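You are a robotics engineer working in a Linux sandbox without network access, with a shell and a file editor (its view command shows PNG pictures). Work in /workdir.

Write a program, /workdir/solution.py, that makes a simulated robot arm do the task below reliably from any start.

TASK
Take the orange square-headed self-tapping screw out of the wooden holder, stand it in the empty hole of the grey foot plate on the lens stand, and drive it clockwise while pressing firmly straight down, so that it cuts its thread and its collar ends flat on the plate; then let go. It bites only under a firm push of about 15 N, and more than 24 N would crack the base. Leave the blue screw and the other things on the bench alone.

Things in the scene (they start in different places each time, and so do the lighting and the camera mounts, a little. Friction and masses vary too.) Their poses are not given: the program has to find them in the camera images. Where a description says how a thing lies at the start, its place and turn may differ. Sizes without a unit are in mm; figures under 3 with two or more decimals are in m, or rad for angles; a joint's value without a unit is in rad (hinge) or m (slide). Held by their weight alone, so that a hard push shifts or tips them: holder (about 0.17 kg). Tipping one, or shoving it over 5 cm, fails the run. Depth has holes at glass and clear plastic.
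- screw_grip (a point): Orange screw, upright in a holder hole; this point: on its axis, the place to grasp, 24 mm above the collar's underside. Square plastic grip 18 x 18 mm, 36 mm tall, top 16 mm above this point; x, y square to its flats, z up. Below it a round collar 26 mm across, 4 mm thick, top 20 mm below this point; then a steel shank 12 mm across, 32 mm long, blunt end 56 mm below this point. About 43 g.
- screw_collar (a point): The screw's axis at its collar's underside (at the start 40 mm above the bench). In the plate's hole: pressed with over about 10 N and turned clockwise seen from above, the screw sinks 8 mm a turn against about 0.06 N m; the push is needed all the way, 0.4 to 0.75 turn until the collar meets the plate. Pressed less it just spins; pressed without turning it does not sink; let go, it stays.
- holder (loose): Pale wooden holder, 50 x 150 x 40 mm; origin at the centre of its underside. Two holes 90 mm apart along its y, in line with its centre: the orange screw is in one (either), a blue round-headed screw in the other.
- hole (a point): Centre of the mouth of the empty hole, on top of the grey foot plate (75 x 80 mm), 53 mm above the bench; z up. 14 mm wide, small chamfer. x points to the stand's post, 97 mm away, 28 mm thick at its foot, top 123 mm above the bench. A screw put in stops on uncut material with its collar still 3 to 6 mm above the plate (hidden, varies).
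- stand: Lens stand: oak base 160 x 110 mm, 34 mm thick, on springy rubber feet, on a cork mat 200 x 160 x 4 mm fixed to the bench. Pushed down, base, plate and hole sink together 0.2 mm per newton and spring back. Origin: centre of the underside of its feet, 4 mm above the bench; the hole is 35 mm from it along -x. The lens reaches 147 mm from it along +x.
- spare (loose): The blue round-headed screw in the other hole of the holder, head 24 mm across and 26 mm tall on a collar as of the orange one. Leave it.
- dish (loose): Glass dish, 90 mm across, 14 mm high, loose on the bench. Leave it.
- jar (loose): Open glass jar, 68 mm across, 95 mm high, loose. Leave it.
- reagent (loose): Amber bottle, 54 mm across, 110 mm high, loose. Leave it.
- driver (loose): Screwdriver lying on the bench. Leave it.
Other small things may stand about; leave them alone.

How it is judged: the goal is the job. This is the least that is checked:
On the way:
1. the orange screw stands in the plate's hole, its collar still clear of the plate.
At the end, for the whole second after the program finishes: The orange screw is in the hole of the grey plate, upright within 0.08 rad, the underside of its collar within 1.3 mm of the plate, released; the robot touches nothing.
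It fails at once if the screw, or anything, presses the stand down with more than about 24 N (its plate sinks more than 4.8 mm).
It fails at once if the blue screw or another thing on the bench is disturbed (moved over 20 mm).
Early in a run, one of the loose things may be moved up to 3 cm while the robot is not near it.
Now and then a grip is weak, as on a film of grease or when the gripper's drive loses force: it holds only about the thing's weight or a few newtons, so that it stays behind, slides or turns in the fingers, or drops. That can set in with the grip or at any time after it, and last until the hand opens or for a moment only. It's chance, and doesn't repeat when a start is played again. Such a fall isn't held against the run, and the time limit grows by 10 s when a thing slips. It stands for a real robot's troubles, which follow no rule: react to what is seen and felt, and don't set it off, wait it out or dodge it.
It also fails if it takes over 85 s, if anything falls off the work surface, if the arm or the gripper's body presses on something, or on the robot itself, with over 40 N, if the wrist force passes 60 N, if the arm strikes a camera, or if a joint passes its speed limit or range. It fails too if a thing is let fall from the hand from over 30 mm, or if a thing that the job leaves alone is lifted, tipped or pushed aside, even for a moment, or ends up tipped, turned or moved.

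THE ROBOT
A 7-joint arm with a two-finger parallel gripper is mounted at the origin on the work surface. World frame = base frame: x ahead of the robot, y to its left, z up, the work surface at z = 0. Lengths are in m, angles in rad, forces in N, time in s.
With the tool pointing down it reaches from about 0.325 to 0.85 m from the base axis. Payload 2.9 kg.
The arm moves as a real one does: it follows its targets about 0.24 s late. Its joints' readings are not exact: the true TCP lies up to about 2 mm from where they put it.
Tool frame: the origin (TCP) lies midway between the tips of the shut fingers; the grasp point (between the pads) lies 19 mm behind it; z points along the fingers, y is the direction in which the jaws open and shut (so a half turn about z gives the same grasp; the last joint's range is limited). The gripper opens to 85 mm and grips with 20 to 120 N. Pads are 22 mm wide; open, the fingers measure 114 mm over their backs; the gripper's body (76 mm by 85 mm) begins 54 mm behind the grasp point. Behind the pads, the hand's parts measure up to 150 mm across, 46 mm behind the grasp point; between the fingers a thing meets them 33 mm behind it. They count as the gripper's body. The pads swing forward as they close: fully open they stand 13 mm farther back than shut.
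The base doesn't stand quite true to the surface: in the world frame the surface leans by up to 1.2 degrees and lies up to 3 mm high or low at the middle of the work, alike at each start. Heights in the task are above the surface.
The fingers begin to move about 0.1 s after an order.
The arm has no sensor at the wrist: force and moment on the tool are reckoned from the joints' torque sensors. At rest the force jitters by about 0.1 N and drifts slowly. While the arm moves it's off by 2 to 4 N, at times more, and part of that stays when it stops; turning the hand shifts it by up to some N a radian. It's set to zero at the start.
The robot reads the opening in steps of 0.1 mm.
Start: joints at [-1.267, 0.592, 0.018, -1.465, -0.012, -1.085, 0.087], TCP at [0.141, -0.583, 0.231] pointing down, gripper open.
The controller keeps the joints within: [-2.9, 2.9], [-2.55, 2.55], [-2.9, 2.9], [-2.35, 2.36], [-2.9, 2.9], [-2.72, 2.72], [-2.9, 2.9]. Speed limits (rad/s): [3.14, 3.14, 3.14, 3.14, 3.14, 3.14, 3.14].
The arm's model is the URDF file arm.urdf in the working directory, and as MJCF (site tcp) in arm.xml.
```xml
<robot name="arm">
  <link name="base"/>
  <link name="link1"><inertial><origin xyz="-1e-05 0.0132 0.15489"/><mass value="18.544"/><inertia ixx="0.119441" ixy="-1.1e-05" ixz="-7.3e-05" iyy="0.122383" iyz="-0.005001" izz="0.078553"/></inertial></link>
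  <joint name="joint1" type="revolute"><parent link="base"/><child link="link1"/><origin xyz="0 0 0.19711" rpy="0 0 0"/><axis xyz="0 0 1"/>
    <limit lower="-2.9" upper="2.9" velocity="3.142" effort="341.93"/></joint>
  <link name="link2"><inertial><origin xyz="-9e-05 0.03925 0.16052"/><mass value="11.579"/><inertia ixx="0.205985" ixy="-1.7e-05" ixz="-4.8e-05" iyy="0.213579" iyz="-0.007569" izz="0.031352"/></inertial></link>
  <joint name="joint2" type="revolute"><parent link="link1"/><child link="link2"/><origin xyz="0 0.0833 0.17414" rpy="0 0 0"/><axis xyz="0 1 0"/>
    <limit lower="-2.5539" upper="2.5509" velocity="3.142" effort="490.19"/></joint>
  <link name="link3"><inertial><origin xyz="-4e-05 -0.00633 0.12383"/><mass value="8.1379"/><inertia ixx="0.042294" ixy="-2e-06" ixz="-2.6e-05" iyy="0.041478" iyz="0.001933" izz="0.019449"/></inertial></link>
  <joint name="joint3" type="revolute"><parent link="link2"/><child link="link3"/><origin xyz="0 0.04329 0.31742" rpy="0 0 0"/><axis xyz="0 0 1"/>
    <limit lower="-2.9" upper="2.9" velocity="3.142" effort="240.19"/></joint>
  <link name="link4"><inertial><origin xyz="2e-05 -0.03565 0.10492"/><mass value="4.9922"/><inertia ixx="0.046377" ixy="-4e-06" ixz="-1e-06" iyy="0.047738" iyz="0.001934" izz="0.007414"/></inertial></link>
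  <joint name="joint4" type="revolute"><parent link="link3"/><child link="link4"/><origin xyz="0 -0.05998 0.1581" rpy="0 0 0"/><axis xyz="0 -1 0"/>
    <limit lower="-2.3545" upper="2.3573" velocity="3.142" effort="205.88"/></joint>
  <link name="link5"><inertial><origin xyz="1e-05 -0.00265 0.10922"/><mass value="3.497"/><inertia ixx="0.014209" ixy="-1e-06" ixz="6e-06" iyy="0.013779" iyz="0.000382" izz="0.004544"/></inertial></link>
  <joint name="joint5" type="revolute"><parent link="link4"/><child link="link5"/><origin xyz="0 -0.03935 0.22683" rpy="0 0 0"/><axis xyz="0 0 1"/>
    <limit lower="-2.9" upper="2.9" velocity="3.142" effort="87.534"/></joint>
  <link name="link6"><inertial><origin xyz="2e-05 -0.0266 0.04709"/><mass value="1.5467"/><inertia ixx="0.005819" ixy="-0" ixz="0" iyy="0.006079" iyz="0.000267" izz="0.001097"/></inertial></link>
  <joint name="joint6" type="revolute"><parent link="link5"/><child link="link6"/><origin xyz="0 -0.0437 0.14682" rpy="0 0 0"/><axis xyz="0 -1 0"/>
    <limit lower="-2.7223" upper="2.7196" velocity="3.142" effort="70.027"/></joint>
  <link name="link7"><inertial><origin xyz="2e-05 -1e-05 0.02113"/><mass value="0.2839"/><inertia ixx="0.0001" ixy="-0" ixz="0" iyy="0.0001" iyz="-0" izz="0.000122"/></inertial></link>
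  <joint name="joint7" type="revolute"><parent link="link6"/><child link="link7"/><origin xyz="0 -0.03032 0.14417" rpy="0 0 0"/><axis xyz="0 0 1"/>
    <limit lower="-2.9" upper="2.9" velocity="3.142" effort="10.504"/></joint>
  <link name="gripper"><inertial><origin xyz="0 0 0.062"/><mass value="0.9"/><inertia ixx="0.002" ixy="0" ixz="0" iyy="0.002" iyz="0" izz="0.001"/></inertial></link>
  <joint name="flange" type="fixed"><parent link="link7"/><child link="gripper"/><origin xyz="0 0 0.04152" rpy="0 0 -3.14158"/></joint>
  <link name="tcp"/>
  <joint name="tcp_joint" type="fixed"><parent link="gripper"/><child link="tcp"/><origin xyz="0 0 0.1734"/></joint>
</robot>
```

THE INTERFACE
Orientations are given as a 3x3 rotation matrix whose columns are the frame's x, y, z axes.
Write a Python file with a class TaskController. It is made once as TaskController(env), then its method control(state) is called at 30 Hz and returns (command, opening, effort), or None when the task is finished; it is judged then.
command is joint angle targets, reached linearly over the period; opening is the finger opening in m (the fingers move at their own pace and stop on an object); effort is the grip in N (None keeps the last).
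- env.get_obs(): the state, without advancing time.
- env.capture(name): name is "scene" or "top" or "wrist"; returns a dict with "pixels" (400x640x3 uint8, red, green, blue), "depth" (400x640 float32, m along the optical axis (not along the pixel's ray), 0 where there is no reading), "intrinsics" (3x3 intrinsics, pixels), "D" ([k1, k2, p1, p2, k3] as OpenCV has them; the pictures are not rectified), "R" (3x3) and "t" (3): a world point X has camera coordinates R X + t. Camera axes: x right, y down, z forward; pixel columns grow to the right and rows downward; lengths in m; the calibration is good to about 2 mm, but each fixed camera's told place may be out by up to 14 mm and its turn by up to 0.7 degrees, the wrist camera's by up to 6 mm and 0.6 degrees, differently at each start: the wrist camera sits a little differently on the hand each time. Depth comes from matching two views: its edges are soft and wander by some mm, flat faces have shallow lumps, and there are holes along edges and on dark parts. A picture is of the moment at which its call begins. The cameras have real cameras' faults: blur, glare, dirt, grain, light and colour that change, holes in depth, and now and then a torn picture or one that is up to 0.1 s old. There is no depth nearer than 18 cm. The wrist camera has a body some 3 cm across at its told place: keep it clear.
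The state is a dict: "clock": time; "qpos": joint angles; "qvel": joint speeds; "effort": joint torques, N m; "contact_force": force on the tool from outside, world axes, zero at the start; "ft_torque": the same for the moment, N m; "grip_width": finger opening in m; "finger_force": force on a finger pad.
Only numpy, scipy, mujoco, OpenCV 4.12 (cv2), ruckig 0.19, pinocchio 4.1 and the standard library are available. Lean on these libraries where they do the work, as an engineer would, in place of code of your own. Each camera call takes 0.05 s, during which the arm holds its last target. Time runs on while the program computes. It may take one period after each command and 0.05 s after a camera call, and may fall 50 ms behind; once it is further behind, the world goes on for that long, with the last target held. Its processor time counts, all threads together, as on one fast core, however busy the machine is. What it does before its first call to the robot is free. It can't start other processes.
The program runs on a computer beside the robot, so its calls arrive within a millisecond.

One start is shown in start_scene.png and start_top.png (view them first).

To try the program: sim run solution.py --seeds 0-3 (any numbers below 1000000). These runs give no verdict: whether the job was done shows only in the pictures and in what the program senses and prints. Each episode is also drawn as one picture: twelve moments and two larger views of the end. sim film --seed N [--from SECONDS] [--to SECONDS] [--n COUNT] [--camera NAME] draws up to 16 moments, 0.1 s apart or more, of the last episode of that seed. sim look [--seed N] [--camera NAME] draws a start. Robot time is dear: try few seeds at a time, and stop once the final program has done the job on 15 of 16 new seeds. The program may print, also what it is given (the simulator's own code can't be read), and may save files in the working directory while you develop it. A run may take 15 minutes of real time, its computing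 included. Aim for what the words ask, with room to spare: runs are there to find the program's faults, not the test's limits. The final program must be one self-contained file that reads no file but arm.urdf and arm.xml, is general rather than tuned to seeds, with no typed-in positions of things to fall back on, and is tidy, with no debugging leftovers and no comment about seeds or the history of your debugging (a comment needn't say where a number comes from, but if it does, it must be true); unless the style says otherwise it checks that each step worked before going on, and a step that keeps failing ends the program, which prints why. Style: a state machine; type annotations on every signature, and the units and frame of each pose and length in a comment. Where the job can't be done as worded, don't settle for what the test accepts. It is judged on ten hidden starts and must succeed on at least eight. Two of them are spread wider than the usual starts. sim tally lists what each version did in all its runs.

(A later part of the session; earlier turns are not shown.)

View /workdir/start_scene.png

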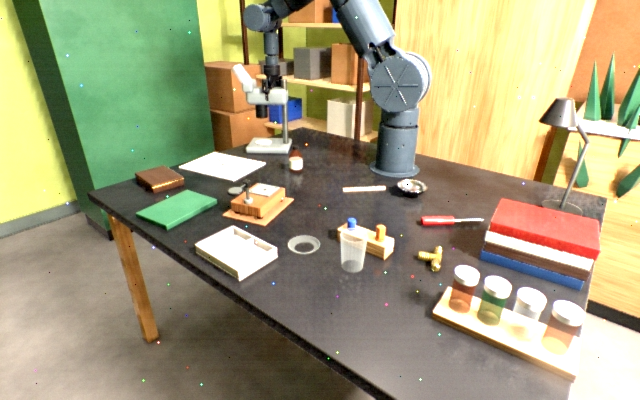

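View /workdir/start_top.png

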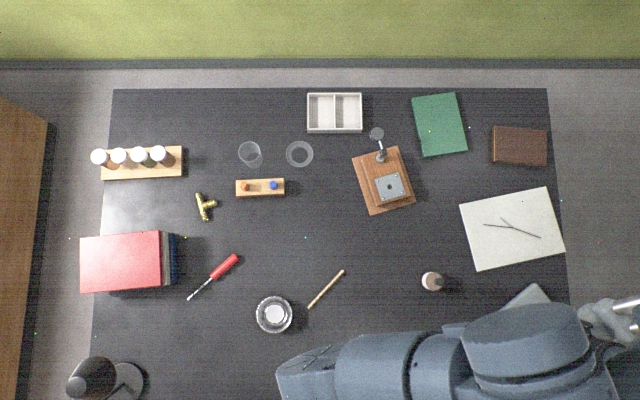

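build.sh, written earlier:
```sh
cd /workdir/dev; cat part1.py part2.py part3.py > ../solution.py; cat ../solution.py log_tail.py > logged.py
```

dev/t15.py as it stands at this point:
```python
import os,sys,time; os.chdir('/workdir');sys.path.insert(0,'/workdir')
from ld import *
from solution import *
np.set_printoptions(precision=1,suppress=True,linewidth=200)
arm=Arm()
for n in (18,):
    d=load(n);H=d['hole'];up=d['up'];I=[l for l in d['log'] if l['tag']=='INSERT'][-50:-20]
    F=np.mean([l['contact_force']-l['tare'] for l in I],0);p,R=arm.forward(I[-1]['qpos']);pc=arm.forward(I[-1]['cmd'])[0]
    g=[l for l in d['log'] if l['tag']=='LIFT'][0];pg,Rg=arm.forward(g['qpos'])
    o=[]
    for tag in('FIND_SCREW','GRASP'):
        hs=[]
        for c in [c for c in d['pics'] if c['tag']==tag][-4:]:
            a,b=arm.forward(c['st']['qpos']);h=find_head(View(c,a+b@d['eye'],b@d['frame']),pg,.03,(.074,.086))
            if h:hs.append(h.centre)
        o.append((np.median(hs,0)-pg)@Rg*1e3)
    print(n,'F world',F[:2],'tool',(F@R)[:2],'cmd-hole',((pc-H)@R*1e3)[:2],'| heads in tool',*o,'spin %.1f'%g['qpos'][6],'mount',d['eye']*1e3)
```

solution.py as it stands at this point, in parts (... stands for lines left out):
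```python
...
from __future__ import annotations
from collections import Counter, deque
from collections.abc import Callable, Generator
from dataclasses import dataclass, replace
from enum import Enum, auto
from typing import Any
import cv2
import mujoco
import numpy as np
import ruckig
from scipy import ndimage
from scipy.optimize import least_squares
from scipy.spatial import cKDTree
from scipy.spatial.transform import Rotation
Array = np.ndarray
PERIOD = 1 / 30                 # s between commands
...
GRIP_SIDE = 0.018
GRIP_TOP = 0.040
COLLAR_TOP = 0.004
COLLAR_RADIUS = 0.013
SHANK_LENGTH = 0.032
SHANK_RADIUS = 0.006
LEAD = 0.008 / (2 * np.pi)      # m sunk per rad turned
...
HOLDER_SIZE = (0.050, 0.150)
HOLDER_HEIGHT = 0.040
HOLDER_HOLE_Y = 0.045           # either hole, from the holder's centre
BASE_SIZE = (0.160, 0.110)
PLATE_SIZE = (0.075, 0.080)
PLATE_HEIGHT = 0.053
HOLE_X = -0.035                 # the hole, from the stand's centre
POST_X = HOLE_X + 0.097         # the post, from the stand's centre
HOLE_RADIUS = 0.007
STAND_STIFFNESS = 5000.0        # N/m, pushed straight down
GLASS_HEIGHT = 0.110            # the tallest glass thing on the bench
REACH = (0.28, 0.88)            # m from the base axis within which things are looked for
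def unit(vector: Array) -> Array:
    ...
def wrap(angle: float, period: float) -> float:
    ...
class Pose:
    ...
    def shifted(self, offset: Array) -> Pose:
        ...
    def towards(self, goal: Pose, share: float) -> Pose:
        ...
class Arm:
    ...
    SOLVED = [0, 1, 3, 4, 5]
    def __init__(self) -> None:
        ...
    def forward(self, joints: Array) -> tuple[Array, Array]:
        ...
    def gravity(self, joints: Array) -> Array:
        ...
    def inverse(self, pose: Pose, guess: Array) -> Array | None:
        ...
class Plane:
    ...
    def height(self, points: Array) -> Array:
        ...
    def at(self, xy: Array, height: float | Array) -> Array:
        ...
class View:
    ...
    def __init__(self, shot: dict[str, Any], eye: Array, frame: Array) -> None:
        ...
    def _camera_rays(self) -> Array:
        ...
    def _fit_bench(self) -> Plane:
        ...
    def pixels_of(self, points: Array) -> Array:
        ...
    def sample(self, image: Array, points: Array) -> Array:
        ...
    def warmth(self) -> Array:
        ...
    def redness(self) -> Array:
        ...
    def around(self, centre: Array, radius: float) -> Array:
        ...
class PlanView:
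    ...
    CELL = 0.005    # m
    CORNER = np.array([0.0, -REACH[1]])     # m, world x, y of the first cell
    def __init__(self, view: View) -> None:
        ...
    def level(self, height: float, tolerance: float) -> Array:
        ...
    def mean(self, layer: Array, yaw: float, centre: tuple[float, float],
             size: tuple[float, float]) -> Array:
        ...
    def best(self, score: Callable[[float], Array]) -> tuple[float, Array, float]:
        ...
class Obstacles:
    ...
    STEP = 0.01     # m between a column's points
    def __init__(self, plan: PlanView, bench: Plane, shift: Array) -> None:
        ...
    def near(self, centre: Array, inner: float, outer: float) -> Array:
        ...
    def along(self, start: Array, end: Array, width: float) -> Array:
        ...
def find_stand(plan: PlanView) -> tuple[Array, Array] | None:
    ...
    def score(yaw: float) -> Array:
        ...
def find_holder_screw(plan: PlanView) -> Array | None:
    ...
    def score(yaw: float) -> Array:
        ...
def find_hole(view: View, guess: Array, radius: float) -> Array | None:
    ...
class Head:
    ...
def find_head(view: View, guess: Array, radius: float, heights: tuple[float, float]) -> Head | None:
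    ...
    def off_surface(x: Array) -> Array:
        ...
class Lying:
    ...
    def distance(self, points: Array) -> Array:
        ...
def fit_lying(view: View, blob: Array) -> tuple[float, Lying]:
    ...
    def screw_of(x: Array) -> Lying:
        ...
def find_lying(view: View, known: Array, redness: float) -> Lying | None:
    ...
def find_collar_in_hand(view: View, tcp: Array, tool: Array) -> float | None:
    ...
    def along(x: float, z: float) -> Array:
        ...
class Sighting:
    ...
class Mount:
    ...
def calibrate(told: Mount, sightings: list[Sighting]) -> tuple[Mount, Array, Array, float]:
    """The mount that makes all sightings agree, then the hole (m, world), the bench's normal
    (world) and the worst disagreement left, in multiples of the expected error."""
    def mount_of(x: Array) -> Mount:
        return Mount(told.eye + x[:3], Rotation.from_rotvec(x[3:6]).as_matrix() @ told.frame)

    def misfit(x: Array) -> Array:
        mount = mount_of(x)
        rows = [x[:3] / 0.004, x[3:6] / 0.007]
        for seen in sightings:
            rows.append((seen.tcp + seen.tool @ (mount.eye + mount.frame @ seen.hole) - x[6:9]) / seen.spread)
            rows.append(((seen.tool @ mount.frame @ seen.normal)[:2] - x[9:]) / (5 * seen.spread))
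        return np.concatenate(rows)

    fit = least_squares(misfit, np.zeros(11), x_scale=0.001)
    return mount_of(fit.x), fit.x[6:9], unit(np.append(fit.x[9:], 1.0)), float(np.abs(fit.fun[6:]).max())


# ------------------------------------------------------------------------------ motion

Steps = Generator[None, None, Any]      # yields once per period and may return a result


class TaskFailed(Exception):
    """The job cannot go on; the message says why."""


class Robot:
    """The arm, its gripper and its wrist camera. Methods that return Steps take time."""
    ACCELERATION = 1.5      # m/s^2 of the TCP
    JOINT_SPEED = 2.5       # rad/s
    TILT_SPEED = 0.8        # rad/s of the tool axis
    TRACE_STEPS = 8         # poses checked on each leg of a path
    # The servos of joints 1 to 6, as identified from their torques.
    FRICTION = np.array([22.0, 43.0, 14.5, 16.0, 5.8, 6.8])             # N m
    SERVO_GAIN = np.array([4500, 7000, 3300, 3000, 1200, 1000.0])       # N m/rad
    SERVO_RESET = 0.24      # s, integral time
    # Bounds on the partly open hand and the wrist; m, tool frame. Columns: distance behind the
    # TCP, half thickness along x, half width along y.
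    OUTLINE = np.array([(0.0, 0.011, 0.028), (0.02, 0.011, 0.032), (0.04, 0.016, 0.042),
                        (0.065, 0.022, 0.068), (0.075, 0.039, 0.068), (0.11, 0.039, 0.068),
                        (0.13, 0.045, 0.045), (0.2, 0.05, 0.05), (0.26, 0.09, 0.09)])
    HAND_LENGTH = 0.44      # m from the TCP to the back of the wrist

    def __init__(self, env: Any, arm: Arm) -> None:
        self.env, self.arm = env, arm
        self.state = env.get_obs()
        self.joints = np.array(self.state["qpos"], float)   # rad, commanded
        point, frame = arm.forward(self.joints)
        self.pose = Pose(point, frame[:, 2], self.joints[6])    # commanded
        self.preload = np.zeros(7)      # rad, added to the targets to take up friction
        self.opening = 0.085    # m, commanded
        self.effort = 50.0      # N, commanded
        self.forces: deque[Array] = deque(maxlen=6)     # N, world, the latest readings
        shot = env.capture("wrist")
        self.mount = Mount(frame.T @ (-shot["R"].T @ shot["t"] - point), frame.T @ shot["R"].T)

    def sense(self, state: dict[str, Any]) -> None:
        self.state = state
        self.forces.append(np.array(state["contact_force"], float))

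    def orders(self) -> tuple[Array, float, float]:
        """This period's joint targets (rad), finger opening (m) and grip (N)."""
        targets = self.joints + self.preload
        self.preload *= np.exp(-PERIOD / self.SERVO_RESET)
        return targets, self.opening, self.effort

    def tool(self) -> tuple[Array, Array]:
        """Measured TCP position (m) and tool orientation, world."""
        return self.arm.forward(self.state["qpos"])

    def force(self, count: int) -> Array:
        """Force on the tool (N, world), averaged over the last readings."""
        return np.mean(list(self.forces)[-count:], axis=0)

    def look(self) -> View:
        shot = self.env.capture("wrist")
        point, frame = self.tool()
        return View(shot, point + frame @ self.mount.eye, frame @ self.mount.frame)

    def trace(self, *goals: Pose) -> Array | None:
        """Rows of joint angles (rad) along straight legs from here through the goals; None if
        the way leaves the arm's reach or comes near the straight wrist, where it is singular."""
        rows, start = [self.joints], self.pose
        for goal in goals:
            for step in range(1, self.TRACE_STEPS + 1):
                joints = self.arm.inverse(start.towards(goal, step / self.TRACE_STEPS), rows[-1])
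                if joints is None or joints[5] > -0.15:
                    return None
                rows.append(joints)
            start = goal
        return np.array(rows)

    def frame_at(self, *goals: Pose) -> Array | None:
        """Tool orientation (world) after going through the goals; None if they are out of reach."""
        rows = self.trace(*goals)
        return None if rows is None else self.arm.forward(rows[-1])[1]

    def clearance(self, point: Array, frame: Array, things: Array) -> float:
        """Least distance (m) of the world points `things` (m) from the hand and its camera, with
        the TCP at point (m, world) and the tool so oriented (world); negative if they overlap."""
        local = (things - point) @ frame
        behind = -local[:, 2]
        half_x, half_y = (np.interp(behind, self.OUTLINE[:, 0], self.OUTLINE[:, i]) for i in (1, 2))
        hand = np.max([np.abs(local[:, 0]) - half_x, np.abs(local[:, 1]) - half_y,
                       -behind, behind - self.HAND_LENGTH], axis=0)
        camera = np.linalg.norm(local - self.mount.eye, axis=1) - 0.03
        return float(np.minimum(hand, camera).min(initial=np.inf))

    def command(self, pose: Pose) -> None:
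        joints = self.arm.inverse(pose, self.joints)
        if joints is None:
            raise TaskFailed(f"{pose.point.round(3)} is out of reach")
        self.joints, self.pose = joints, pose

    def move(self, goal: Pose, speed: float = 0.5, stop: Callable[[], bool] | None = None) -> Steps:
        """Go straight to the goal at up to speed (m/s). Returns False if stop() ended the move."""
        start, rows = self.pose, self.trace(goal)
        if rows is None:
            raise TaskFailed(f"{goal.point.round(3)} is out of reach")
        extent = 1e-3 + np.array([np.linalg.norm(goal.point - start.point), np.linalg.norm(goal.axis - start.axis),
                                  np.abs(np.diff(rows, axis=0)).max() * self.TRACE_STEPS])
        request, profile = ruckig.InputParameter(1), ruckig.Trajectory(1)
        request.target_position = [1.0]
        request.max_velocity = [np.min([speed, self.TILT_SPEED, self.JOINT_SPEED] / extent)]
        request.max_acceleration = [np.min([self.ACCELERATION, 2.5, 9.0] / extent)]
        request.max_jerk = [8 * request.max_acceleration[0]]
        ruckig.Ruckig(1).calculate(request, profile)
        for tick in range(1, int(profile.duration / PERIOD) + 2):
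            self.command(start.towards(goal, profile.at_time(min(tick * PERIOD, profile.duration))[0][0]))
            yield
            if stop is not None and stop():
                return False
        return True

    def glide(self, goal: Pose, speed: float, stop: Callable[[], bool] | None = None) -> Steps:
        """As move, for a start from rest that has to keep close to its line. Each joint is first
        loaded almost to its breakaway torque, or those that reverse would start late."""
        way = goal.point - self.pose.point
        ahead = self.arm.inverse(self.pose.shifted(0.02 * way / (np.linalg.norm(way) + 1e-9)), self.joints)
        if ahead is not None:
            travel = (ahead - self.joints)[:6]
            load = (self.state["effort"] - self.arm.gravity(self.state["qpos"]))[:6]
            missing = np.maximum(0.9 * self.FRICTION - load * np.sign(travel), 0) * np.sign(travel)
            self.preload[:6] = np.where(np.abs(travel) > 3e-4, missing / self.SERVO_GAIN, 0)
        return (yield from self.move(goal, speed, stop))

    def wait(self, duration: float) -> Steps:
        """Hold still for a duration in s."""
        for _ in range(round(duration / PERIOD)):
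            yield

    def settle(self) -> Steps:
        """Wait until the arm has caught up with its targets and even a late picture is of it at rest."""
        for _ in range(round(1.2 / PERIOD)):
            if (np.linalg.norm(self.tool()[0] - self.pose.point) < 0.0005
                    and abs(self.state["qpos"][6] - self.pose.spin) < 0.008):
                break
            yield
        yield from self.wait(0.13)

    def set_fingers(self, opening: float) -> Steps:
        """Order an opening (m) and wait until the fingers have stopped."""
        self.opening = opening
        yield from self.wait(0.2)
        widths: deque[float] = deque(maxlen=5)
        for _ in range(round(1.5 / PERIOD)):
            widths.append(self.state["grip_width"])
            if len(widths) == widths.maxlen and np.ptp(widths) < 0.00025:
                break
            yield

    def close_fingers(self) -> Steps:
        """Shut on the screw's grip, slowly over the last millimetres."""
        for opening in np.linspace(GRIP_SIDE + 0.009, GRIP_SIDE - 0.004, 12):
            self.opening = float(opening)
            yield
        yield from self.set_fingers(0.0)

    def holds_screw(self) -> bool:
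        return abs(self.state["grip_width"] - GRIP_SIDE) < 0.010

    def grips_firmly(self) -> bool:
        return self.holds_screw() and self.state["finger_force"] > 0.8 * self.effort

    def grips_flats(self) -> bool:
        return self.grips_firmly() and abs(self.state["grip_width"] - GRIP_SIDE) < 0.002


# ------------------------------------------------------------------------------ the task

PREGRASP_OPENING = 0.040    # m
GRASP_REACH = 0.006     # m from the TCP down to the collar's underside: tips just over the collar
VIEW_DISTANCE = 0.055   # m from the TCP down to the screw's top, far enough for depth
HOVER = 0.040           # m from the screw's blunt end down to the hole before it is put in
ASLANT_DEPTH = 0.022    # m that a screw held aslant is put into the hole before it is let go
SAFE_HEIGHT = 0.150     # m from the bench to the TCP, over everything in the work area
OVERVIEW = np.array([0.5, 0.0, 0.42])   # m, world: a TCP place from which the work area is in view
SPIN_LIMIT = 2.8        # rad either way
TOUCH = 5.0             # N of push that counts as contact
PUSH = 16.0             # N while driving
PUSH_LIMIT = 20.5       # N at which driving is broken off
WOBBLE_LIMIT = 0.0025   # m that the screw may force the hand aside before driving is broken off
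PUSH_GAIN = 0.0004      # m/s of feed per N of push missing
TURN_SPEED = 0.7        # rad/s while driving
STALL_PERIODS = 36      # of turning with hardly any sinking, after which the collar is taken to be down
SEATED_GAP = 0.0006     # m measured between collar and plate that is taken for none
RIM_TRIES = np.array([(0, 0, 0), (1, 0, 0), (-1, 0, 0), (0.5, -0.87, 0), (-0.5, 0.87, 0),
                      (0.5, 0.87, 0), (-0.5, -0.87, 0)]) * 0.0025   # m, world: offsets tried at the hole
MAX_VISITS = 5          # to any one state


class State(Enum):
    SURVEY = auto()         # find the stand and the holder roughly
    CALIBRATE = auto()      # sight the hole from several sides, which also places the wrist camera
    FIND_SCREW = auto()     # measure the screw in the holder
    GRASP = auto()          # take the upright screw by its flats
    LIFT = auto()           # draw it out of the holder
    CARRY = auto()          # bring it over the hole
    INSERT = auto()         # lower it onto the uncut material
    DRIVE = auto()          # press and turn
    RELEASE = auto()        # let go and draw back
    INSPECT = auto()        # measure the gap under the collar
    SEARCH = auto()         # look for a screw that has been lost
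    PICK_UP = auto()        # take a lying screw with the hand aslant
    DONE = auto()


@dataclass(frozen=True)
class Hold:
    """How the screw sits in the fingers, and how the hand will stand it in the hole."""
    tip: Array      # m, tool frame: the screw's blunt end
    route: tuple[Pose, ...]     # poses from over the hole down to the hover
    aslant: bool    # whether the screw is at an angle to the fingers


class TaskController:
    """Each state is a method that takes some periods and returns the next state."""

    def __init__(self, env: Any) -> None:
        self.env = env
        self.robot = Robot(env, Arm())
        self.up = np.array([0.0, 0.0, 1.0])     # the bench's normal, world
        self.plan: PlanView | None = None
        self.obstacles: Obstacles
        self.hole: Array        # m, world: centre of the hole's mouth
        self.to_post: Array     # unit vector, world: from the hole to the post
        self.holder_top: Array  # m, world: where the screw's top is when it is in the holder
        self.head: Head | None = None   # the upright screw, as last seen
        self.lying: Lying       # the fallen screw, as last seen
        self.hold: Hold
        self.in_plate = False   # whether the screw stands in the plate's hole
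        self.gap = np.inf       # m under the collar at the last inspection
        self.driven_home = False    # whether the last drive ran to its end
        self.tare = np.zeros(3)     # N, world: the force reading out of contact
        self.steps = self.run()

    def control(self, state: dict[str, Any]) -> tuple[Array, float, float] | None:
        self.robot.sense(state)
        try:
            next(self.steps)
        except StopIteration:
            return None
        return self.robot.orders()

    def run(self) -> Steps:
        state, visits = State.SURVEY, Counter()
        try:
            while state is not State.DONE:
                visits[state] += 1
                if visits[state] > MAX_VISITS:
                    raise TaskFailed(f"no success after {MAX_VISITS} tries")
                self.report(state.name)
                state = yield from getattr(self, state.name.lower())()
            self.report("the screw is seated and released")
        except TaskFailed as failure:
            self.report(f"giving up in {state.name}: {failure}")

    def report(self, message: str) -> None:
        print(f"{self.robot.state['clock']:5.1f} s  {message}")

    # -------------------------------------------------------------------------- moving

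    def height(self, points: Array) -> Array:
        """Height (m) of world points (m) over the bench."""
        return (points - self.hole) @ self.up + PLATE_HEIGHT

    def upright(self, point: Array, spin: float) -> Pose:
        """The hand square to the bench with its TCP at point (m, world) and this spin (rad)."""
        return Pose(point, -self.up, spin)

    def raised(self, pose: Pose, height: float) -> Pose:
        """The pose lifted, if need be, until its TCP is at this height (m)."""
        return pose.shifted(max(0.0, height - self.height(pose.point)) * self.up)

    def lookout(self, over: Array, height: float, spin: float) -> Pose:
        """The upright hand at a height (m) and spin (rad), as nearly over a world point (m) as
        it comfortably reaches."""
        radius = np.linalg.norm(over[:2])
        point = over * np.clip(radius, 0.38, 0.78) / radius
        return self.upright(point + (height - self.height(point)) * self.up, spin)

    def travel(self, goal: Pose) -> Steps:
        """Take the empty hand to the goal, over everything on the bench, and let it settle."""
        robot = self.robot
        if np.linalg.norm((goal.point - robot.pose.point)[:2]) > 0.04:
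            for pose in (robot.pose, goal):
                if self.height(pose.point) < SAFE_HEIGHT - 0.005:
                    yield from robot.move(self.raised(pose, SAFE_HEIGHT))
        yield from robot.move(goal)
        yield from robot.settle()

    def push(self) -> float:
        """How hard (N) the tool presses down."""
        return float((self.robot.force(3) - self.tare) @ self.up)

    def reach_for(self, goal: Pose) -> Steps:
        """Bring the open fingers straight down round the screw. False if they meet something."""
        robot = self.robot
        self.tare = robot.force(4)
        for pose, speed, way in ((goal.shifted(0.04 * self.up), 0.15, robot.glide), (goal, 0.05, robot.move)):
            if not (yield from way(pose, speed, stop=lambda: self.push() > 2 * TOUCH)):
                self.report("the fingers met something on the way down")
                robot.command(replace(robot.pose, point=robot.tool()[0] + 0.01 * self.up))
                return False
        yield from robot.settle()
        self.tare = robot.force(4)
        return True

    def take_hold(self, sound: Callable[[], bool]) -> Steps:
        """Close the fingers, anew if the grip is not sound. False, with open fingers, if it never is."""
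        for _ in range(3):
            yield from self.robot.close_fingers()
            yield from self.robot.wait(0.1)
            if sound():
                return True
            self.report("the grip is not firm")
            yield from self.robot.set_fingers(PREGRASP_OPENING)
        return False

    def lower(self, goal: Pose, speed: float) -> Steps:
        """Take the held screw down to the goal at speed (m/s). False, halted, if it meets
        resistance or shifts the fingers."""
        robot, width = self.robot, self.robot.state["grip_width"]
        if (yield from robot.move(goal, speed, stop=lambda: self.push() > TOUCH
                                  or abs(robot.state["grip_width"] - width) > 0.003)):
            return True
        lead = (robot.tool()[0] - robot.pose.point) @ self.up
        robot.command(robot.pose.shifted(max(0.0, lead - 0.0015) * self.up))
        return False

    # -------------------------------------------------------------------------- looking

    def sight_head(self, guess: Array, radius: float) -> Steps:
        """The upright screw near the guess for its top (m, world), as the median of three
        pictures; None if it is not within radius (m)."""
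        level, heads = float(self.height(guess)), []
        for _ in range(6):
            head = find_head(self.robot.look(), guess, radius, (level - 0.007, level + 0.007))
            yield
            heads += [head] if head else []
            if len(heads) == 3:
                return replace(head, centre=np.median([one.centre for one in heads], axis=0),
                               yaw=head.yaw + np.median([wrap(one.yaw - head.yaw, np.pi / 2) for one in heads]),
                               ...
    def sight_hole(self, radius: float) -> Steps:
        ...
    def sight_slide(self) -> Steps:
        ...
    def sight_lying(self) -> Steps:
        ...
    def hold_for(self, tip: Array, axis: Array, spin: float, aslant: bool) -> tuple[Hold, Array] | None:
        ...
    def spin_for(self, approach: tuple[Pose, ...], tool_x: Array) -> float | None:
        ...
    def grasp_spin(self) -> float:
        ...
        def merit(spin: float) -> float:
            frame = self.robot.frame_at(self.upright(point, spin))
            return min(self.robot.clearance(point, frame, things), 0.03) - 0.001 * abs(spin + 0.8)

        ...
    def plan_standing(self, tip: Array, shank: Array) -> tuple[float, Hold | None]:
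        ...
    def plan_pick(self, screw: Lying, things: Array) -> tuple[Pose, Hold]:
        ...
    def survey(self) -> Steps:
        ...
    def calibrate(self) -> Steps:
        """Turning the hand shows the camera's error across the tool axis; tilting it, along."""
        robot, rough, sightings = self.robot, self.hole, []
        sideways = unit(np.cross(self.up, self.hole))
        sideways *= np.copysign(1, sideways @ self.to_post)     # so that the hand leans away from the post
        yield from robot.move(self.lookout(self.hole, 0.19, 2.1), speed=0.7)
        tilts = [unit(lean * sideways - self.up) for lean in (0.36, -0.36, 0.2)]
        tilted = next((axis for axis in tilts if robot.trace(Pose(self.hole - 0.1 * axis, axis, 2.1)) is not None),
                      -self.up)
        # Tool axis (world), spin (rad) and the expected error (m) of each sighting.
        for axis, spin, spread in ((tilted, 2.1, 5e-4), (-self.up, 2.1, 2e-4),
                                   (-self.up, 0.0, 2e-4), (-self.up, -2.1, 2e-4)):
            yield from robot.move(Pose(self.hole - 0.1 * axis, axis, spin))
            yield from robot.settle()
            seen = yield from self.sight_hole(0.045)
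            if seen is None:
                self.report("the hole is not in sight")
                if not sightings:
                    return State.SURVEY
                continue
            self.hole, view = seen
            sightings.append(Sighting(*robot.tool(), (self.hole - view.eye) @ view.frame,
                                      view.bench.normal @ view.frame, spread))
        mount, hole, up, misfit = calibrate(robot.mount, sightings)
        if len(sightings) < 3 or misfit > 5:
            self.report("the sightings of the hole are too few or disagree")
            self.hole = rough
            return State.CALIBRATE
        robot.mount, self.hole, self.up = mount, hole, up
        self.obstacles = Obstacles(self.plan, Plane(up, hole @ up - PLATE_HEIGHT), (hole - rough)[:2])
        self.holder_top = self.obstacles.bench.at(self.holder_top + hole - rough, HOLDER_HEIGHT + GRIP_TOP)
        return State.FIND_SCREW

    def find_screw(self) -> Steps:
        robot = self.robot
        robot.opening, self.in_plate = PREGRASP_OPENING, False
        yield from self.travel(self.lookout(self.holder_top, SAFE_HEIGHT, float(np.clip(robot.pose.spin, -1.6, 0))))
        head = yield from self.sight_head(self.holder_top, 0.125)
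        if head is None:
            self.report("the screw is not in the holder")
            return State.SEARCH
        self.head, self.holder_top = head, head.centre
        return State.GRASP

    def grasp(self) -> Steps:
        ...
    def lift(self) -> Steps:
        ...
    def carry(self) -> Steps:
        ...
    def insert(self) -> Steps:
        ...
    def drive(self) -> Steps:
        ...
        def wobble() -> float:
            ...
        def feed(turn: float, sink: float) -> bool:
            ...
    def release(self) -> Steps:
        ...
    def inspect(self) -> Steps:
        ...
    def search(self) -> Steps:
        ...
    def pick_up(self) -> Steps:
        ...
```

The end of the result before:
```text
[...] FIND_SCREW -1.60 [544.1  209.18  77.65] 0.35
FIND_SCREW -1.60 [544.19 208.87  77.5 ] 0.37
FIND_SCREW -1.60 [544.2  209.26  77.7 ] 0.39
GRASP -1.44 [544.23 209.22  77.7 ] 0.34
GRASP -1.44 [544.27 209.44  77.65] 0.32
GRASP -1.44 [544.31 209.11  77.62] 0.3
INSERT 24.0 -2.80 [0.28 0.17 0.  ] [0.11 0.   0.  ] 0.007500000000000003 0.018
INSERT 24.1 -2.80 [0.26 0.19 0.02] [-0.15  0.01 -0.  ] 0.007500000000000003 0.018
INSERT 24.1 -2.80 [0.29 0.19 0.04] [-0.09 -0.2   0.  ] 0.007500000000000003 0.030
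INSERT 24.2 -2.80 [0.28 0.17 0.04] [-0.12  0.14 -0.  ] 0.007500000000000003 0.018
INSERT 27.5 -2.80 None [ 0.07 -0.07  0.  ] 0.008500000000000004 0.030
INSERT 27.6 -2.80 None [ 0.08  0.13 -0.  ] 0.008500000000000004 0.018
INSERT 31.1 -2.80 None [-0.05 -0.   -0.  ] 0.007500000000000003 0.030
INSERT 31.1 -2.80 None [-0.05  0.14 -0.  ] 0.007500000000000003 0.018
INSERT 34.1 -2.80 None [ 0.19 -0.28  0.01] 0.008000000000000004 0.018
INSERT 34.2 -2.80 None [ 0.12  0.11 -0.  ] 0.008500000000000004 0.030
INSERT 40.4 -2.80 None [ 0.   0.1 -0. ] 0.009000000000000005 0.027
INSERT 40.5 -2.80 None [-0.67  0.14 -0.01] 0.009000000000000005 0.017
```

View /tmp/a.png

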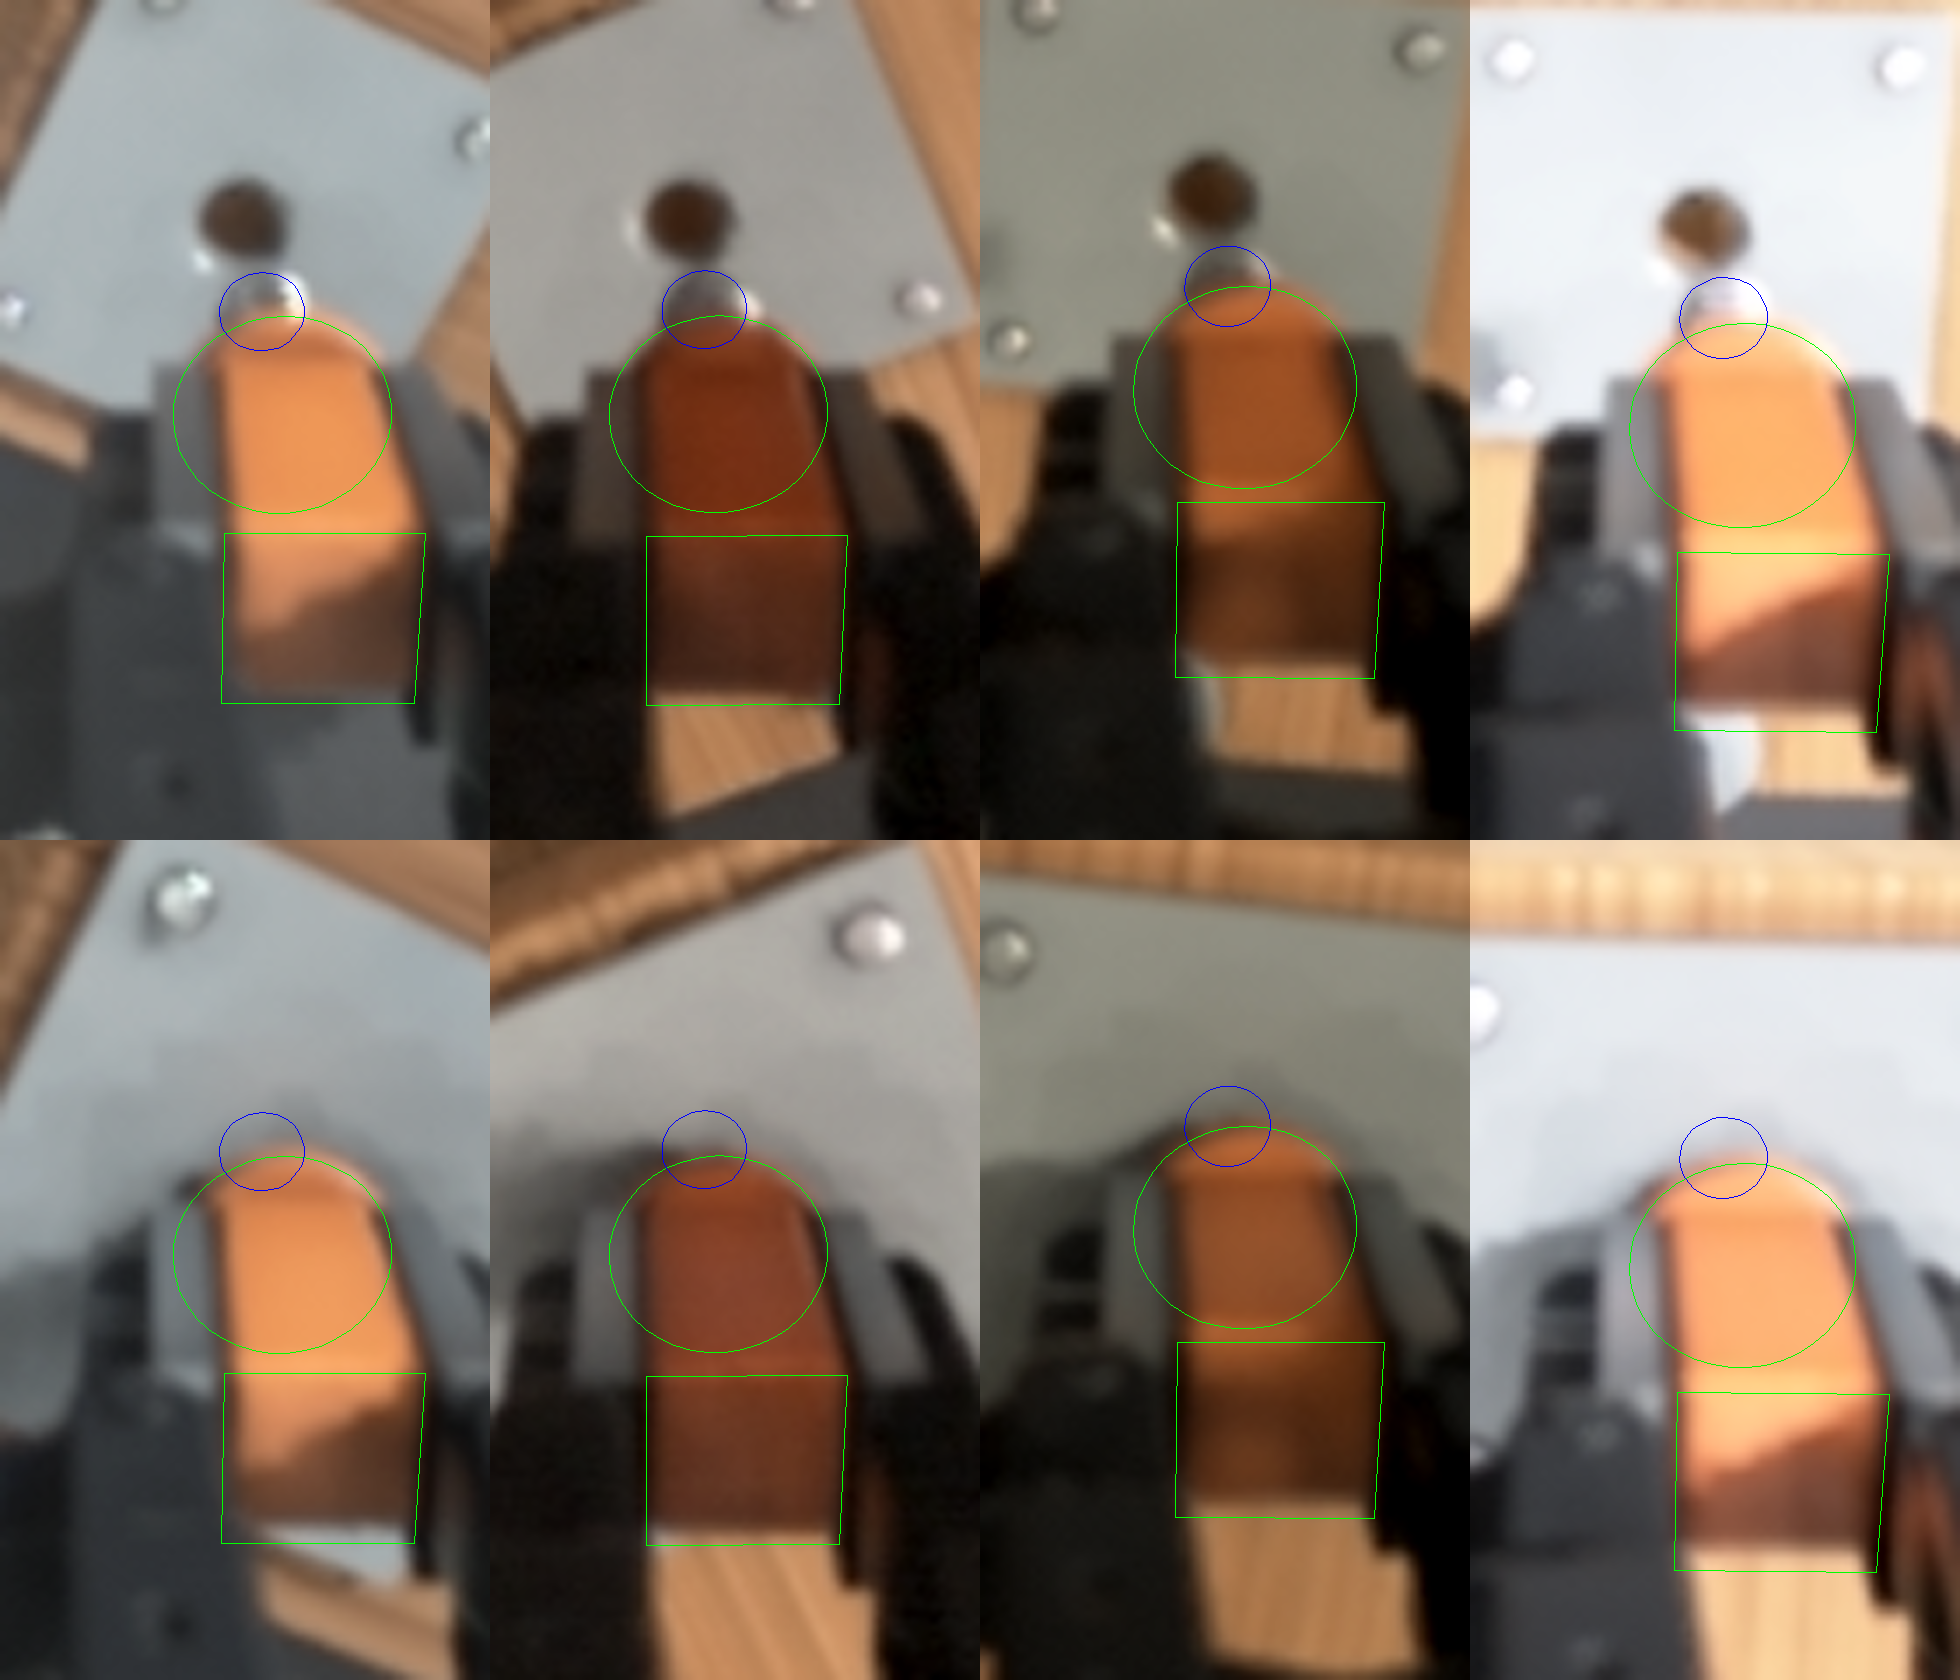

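```bash
cd /workdir/dev; python3 - <<'E'
s=open('part3.py').read()
def rep(a,b):
    global s
    assert s.count(a)==1,(a,s.count(a))
    s=s.replace(a,b)
rep("self.lookout(self.hole, 0.19, 2.1)","self.lookout(self.hole, 0.19, -2.1)")
rep("Pose(self.hole - 0.1 * axis, axis, 2.1)) is not None),\n                      -self.up)","Pose(self.hole - 0.1 * axis, axis, 0.0)) is not None),\n                      -self.up)")
rep('''((tilted, 2.1, 5e-4), (-self.up, 2.1, 2e-4),
                                   (-self.up, 0.0, 2e-4), (-self.up, -2.1, 2e-4))''','''((tilted, -2.1, 5e-4), (-self.up, -2.1, 2e-4),
                                   (-self.up, 0.0, 2e-4), (-self.up, 2.1, 2e-4))''')
rep("SAFE_HEIGHT, float(np.clip(robot.pose.spin, -1.6, 0))))","SAFE_HEIGHT, FIRST_LOOK_SPIN))")
rep("- 0.001 * abs(spin + 0.8)","- 0.001 * abs(spin - FIRST_LOOK_SPIN + np.pi)")
rep("TOUCH = ","FIRST_LOOK_SPIN = 1.3   # rad; the grasp is made from about the opposite side, so that errors of depth cancel\nTOUCH = ")
a=s.index("    def lower(self"); b=s.index("    # -------------------------------------------------------------------------- looking")
s=s[:a]+'''    def lower(self, goal: Pose, speed: float) -> Steps:
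        """Take the held screw down to the goal at speed (m/s). False, halted, if it shifts the
        fingers or meets a resistance that stays; that of a chamfer gives way."""
        robot, width = self.robot, self.robot.state["grip_width"]

        def hindered() -> bool:
            return self.push() > TOUCH or abs(robot.state["grip_width"] - width) > 0.003

        for _ in range(3):
            if (yield from robot.move(goal, speed, stop=hindered)):
                return True
            lead = (robot.tool()[0] - robot.pose.point) @ self.up   # m that the arm has yet to follow
            robot.command(robot.pose.shifted(max(0.0, lead - 0.0018) * self.up))
            yield from robot.wait(0.3)
            if hindered():
                break
        return False

'''+s[b:]
open('part3.py','w').write(s)
E
sh build.sh; cd ..; awk 'length>120{print FNR": "length}' solution.py; cat dev/logged.py > dev/ins.py; cat >> dev/ins.py <<'E'

_L=TaskController
class TaskController(_L):
    def insert(s):
        yield from _L.insert(s)
        raise TaskFailed('end of test')
E
for s in 103 21 23; do sim run dev/ins.py --seeds $s | grep -vE " s  [A-Z_]+$|printed|drawn"; done; cd dev; sed -i 's/for n in (18,):/for n in (19,20,21):/; s/\[-50:-20\]/[-60:-30]/' t15.py; python3 t15.py
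```

```text
seed 103: ran (34.48 s, 0.64 s of it while the program computed)
  peaks (forces smoothed over 0.04 s; joint_speed as a share of its limit): {'wrist_N': 11.98, 'joint_speed': 0.79}
     19.9 s  the grip is not firm
     33.2 s  giving up in INSERT: end of test
    log 19
1 run
seed 21: ran (33.93 s, 0.67 s of it while the program computed)
  peaks (forces smoothed over 0.04 s; joint_speed as a share of its limit): {'wrist_N': 11.52, 'joint_speed': 0.79}
     32.6 s  giving up in INSERT: end of test
    log 20
1 run
seed 23: ran (46.08 s, 0.64 s of it while the program computed)
  peaks (forces smoothed over 0.04 s; joint_speed as a share of its limit): {'wrist_N': 9.42, 'joint_speed': 0.79}
     22.2 s  the grip does not hold
     44.8 s  giving up in INSERT: end of test
    log 21
1 run
19 F world [-1.6 -4.8] tool [-2.3 -4.6] cmd-hole [-0.5  0.4] | heads in tool [  0.7  -0.4 -33.9] [  0.1   0.2 -33.9] spin -1.4 mount [  76.1  -15.5 -143.5]
20 F world [ 5.4 -5.5] tool [-6.6 -4.1] cmd-hole [ 0.2 -0.1] | heads in tool [  1.    0.7 -33.8] [  0.6   0.3 -33.9] spin -2.1 mount [  72.2  -12.5 -140.1]
21 F world [0.1 0.3] tool [0.  0.3] cmd-hole [-0.3  0. ] | heads in tool [  1.1   2.2 -33.9] [  0.3   1.8 -33.9] spin -2.0 mount [  74.3  -13.5 -136.7]
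```

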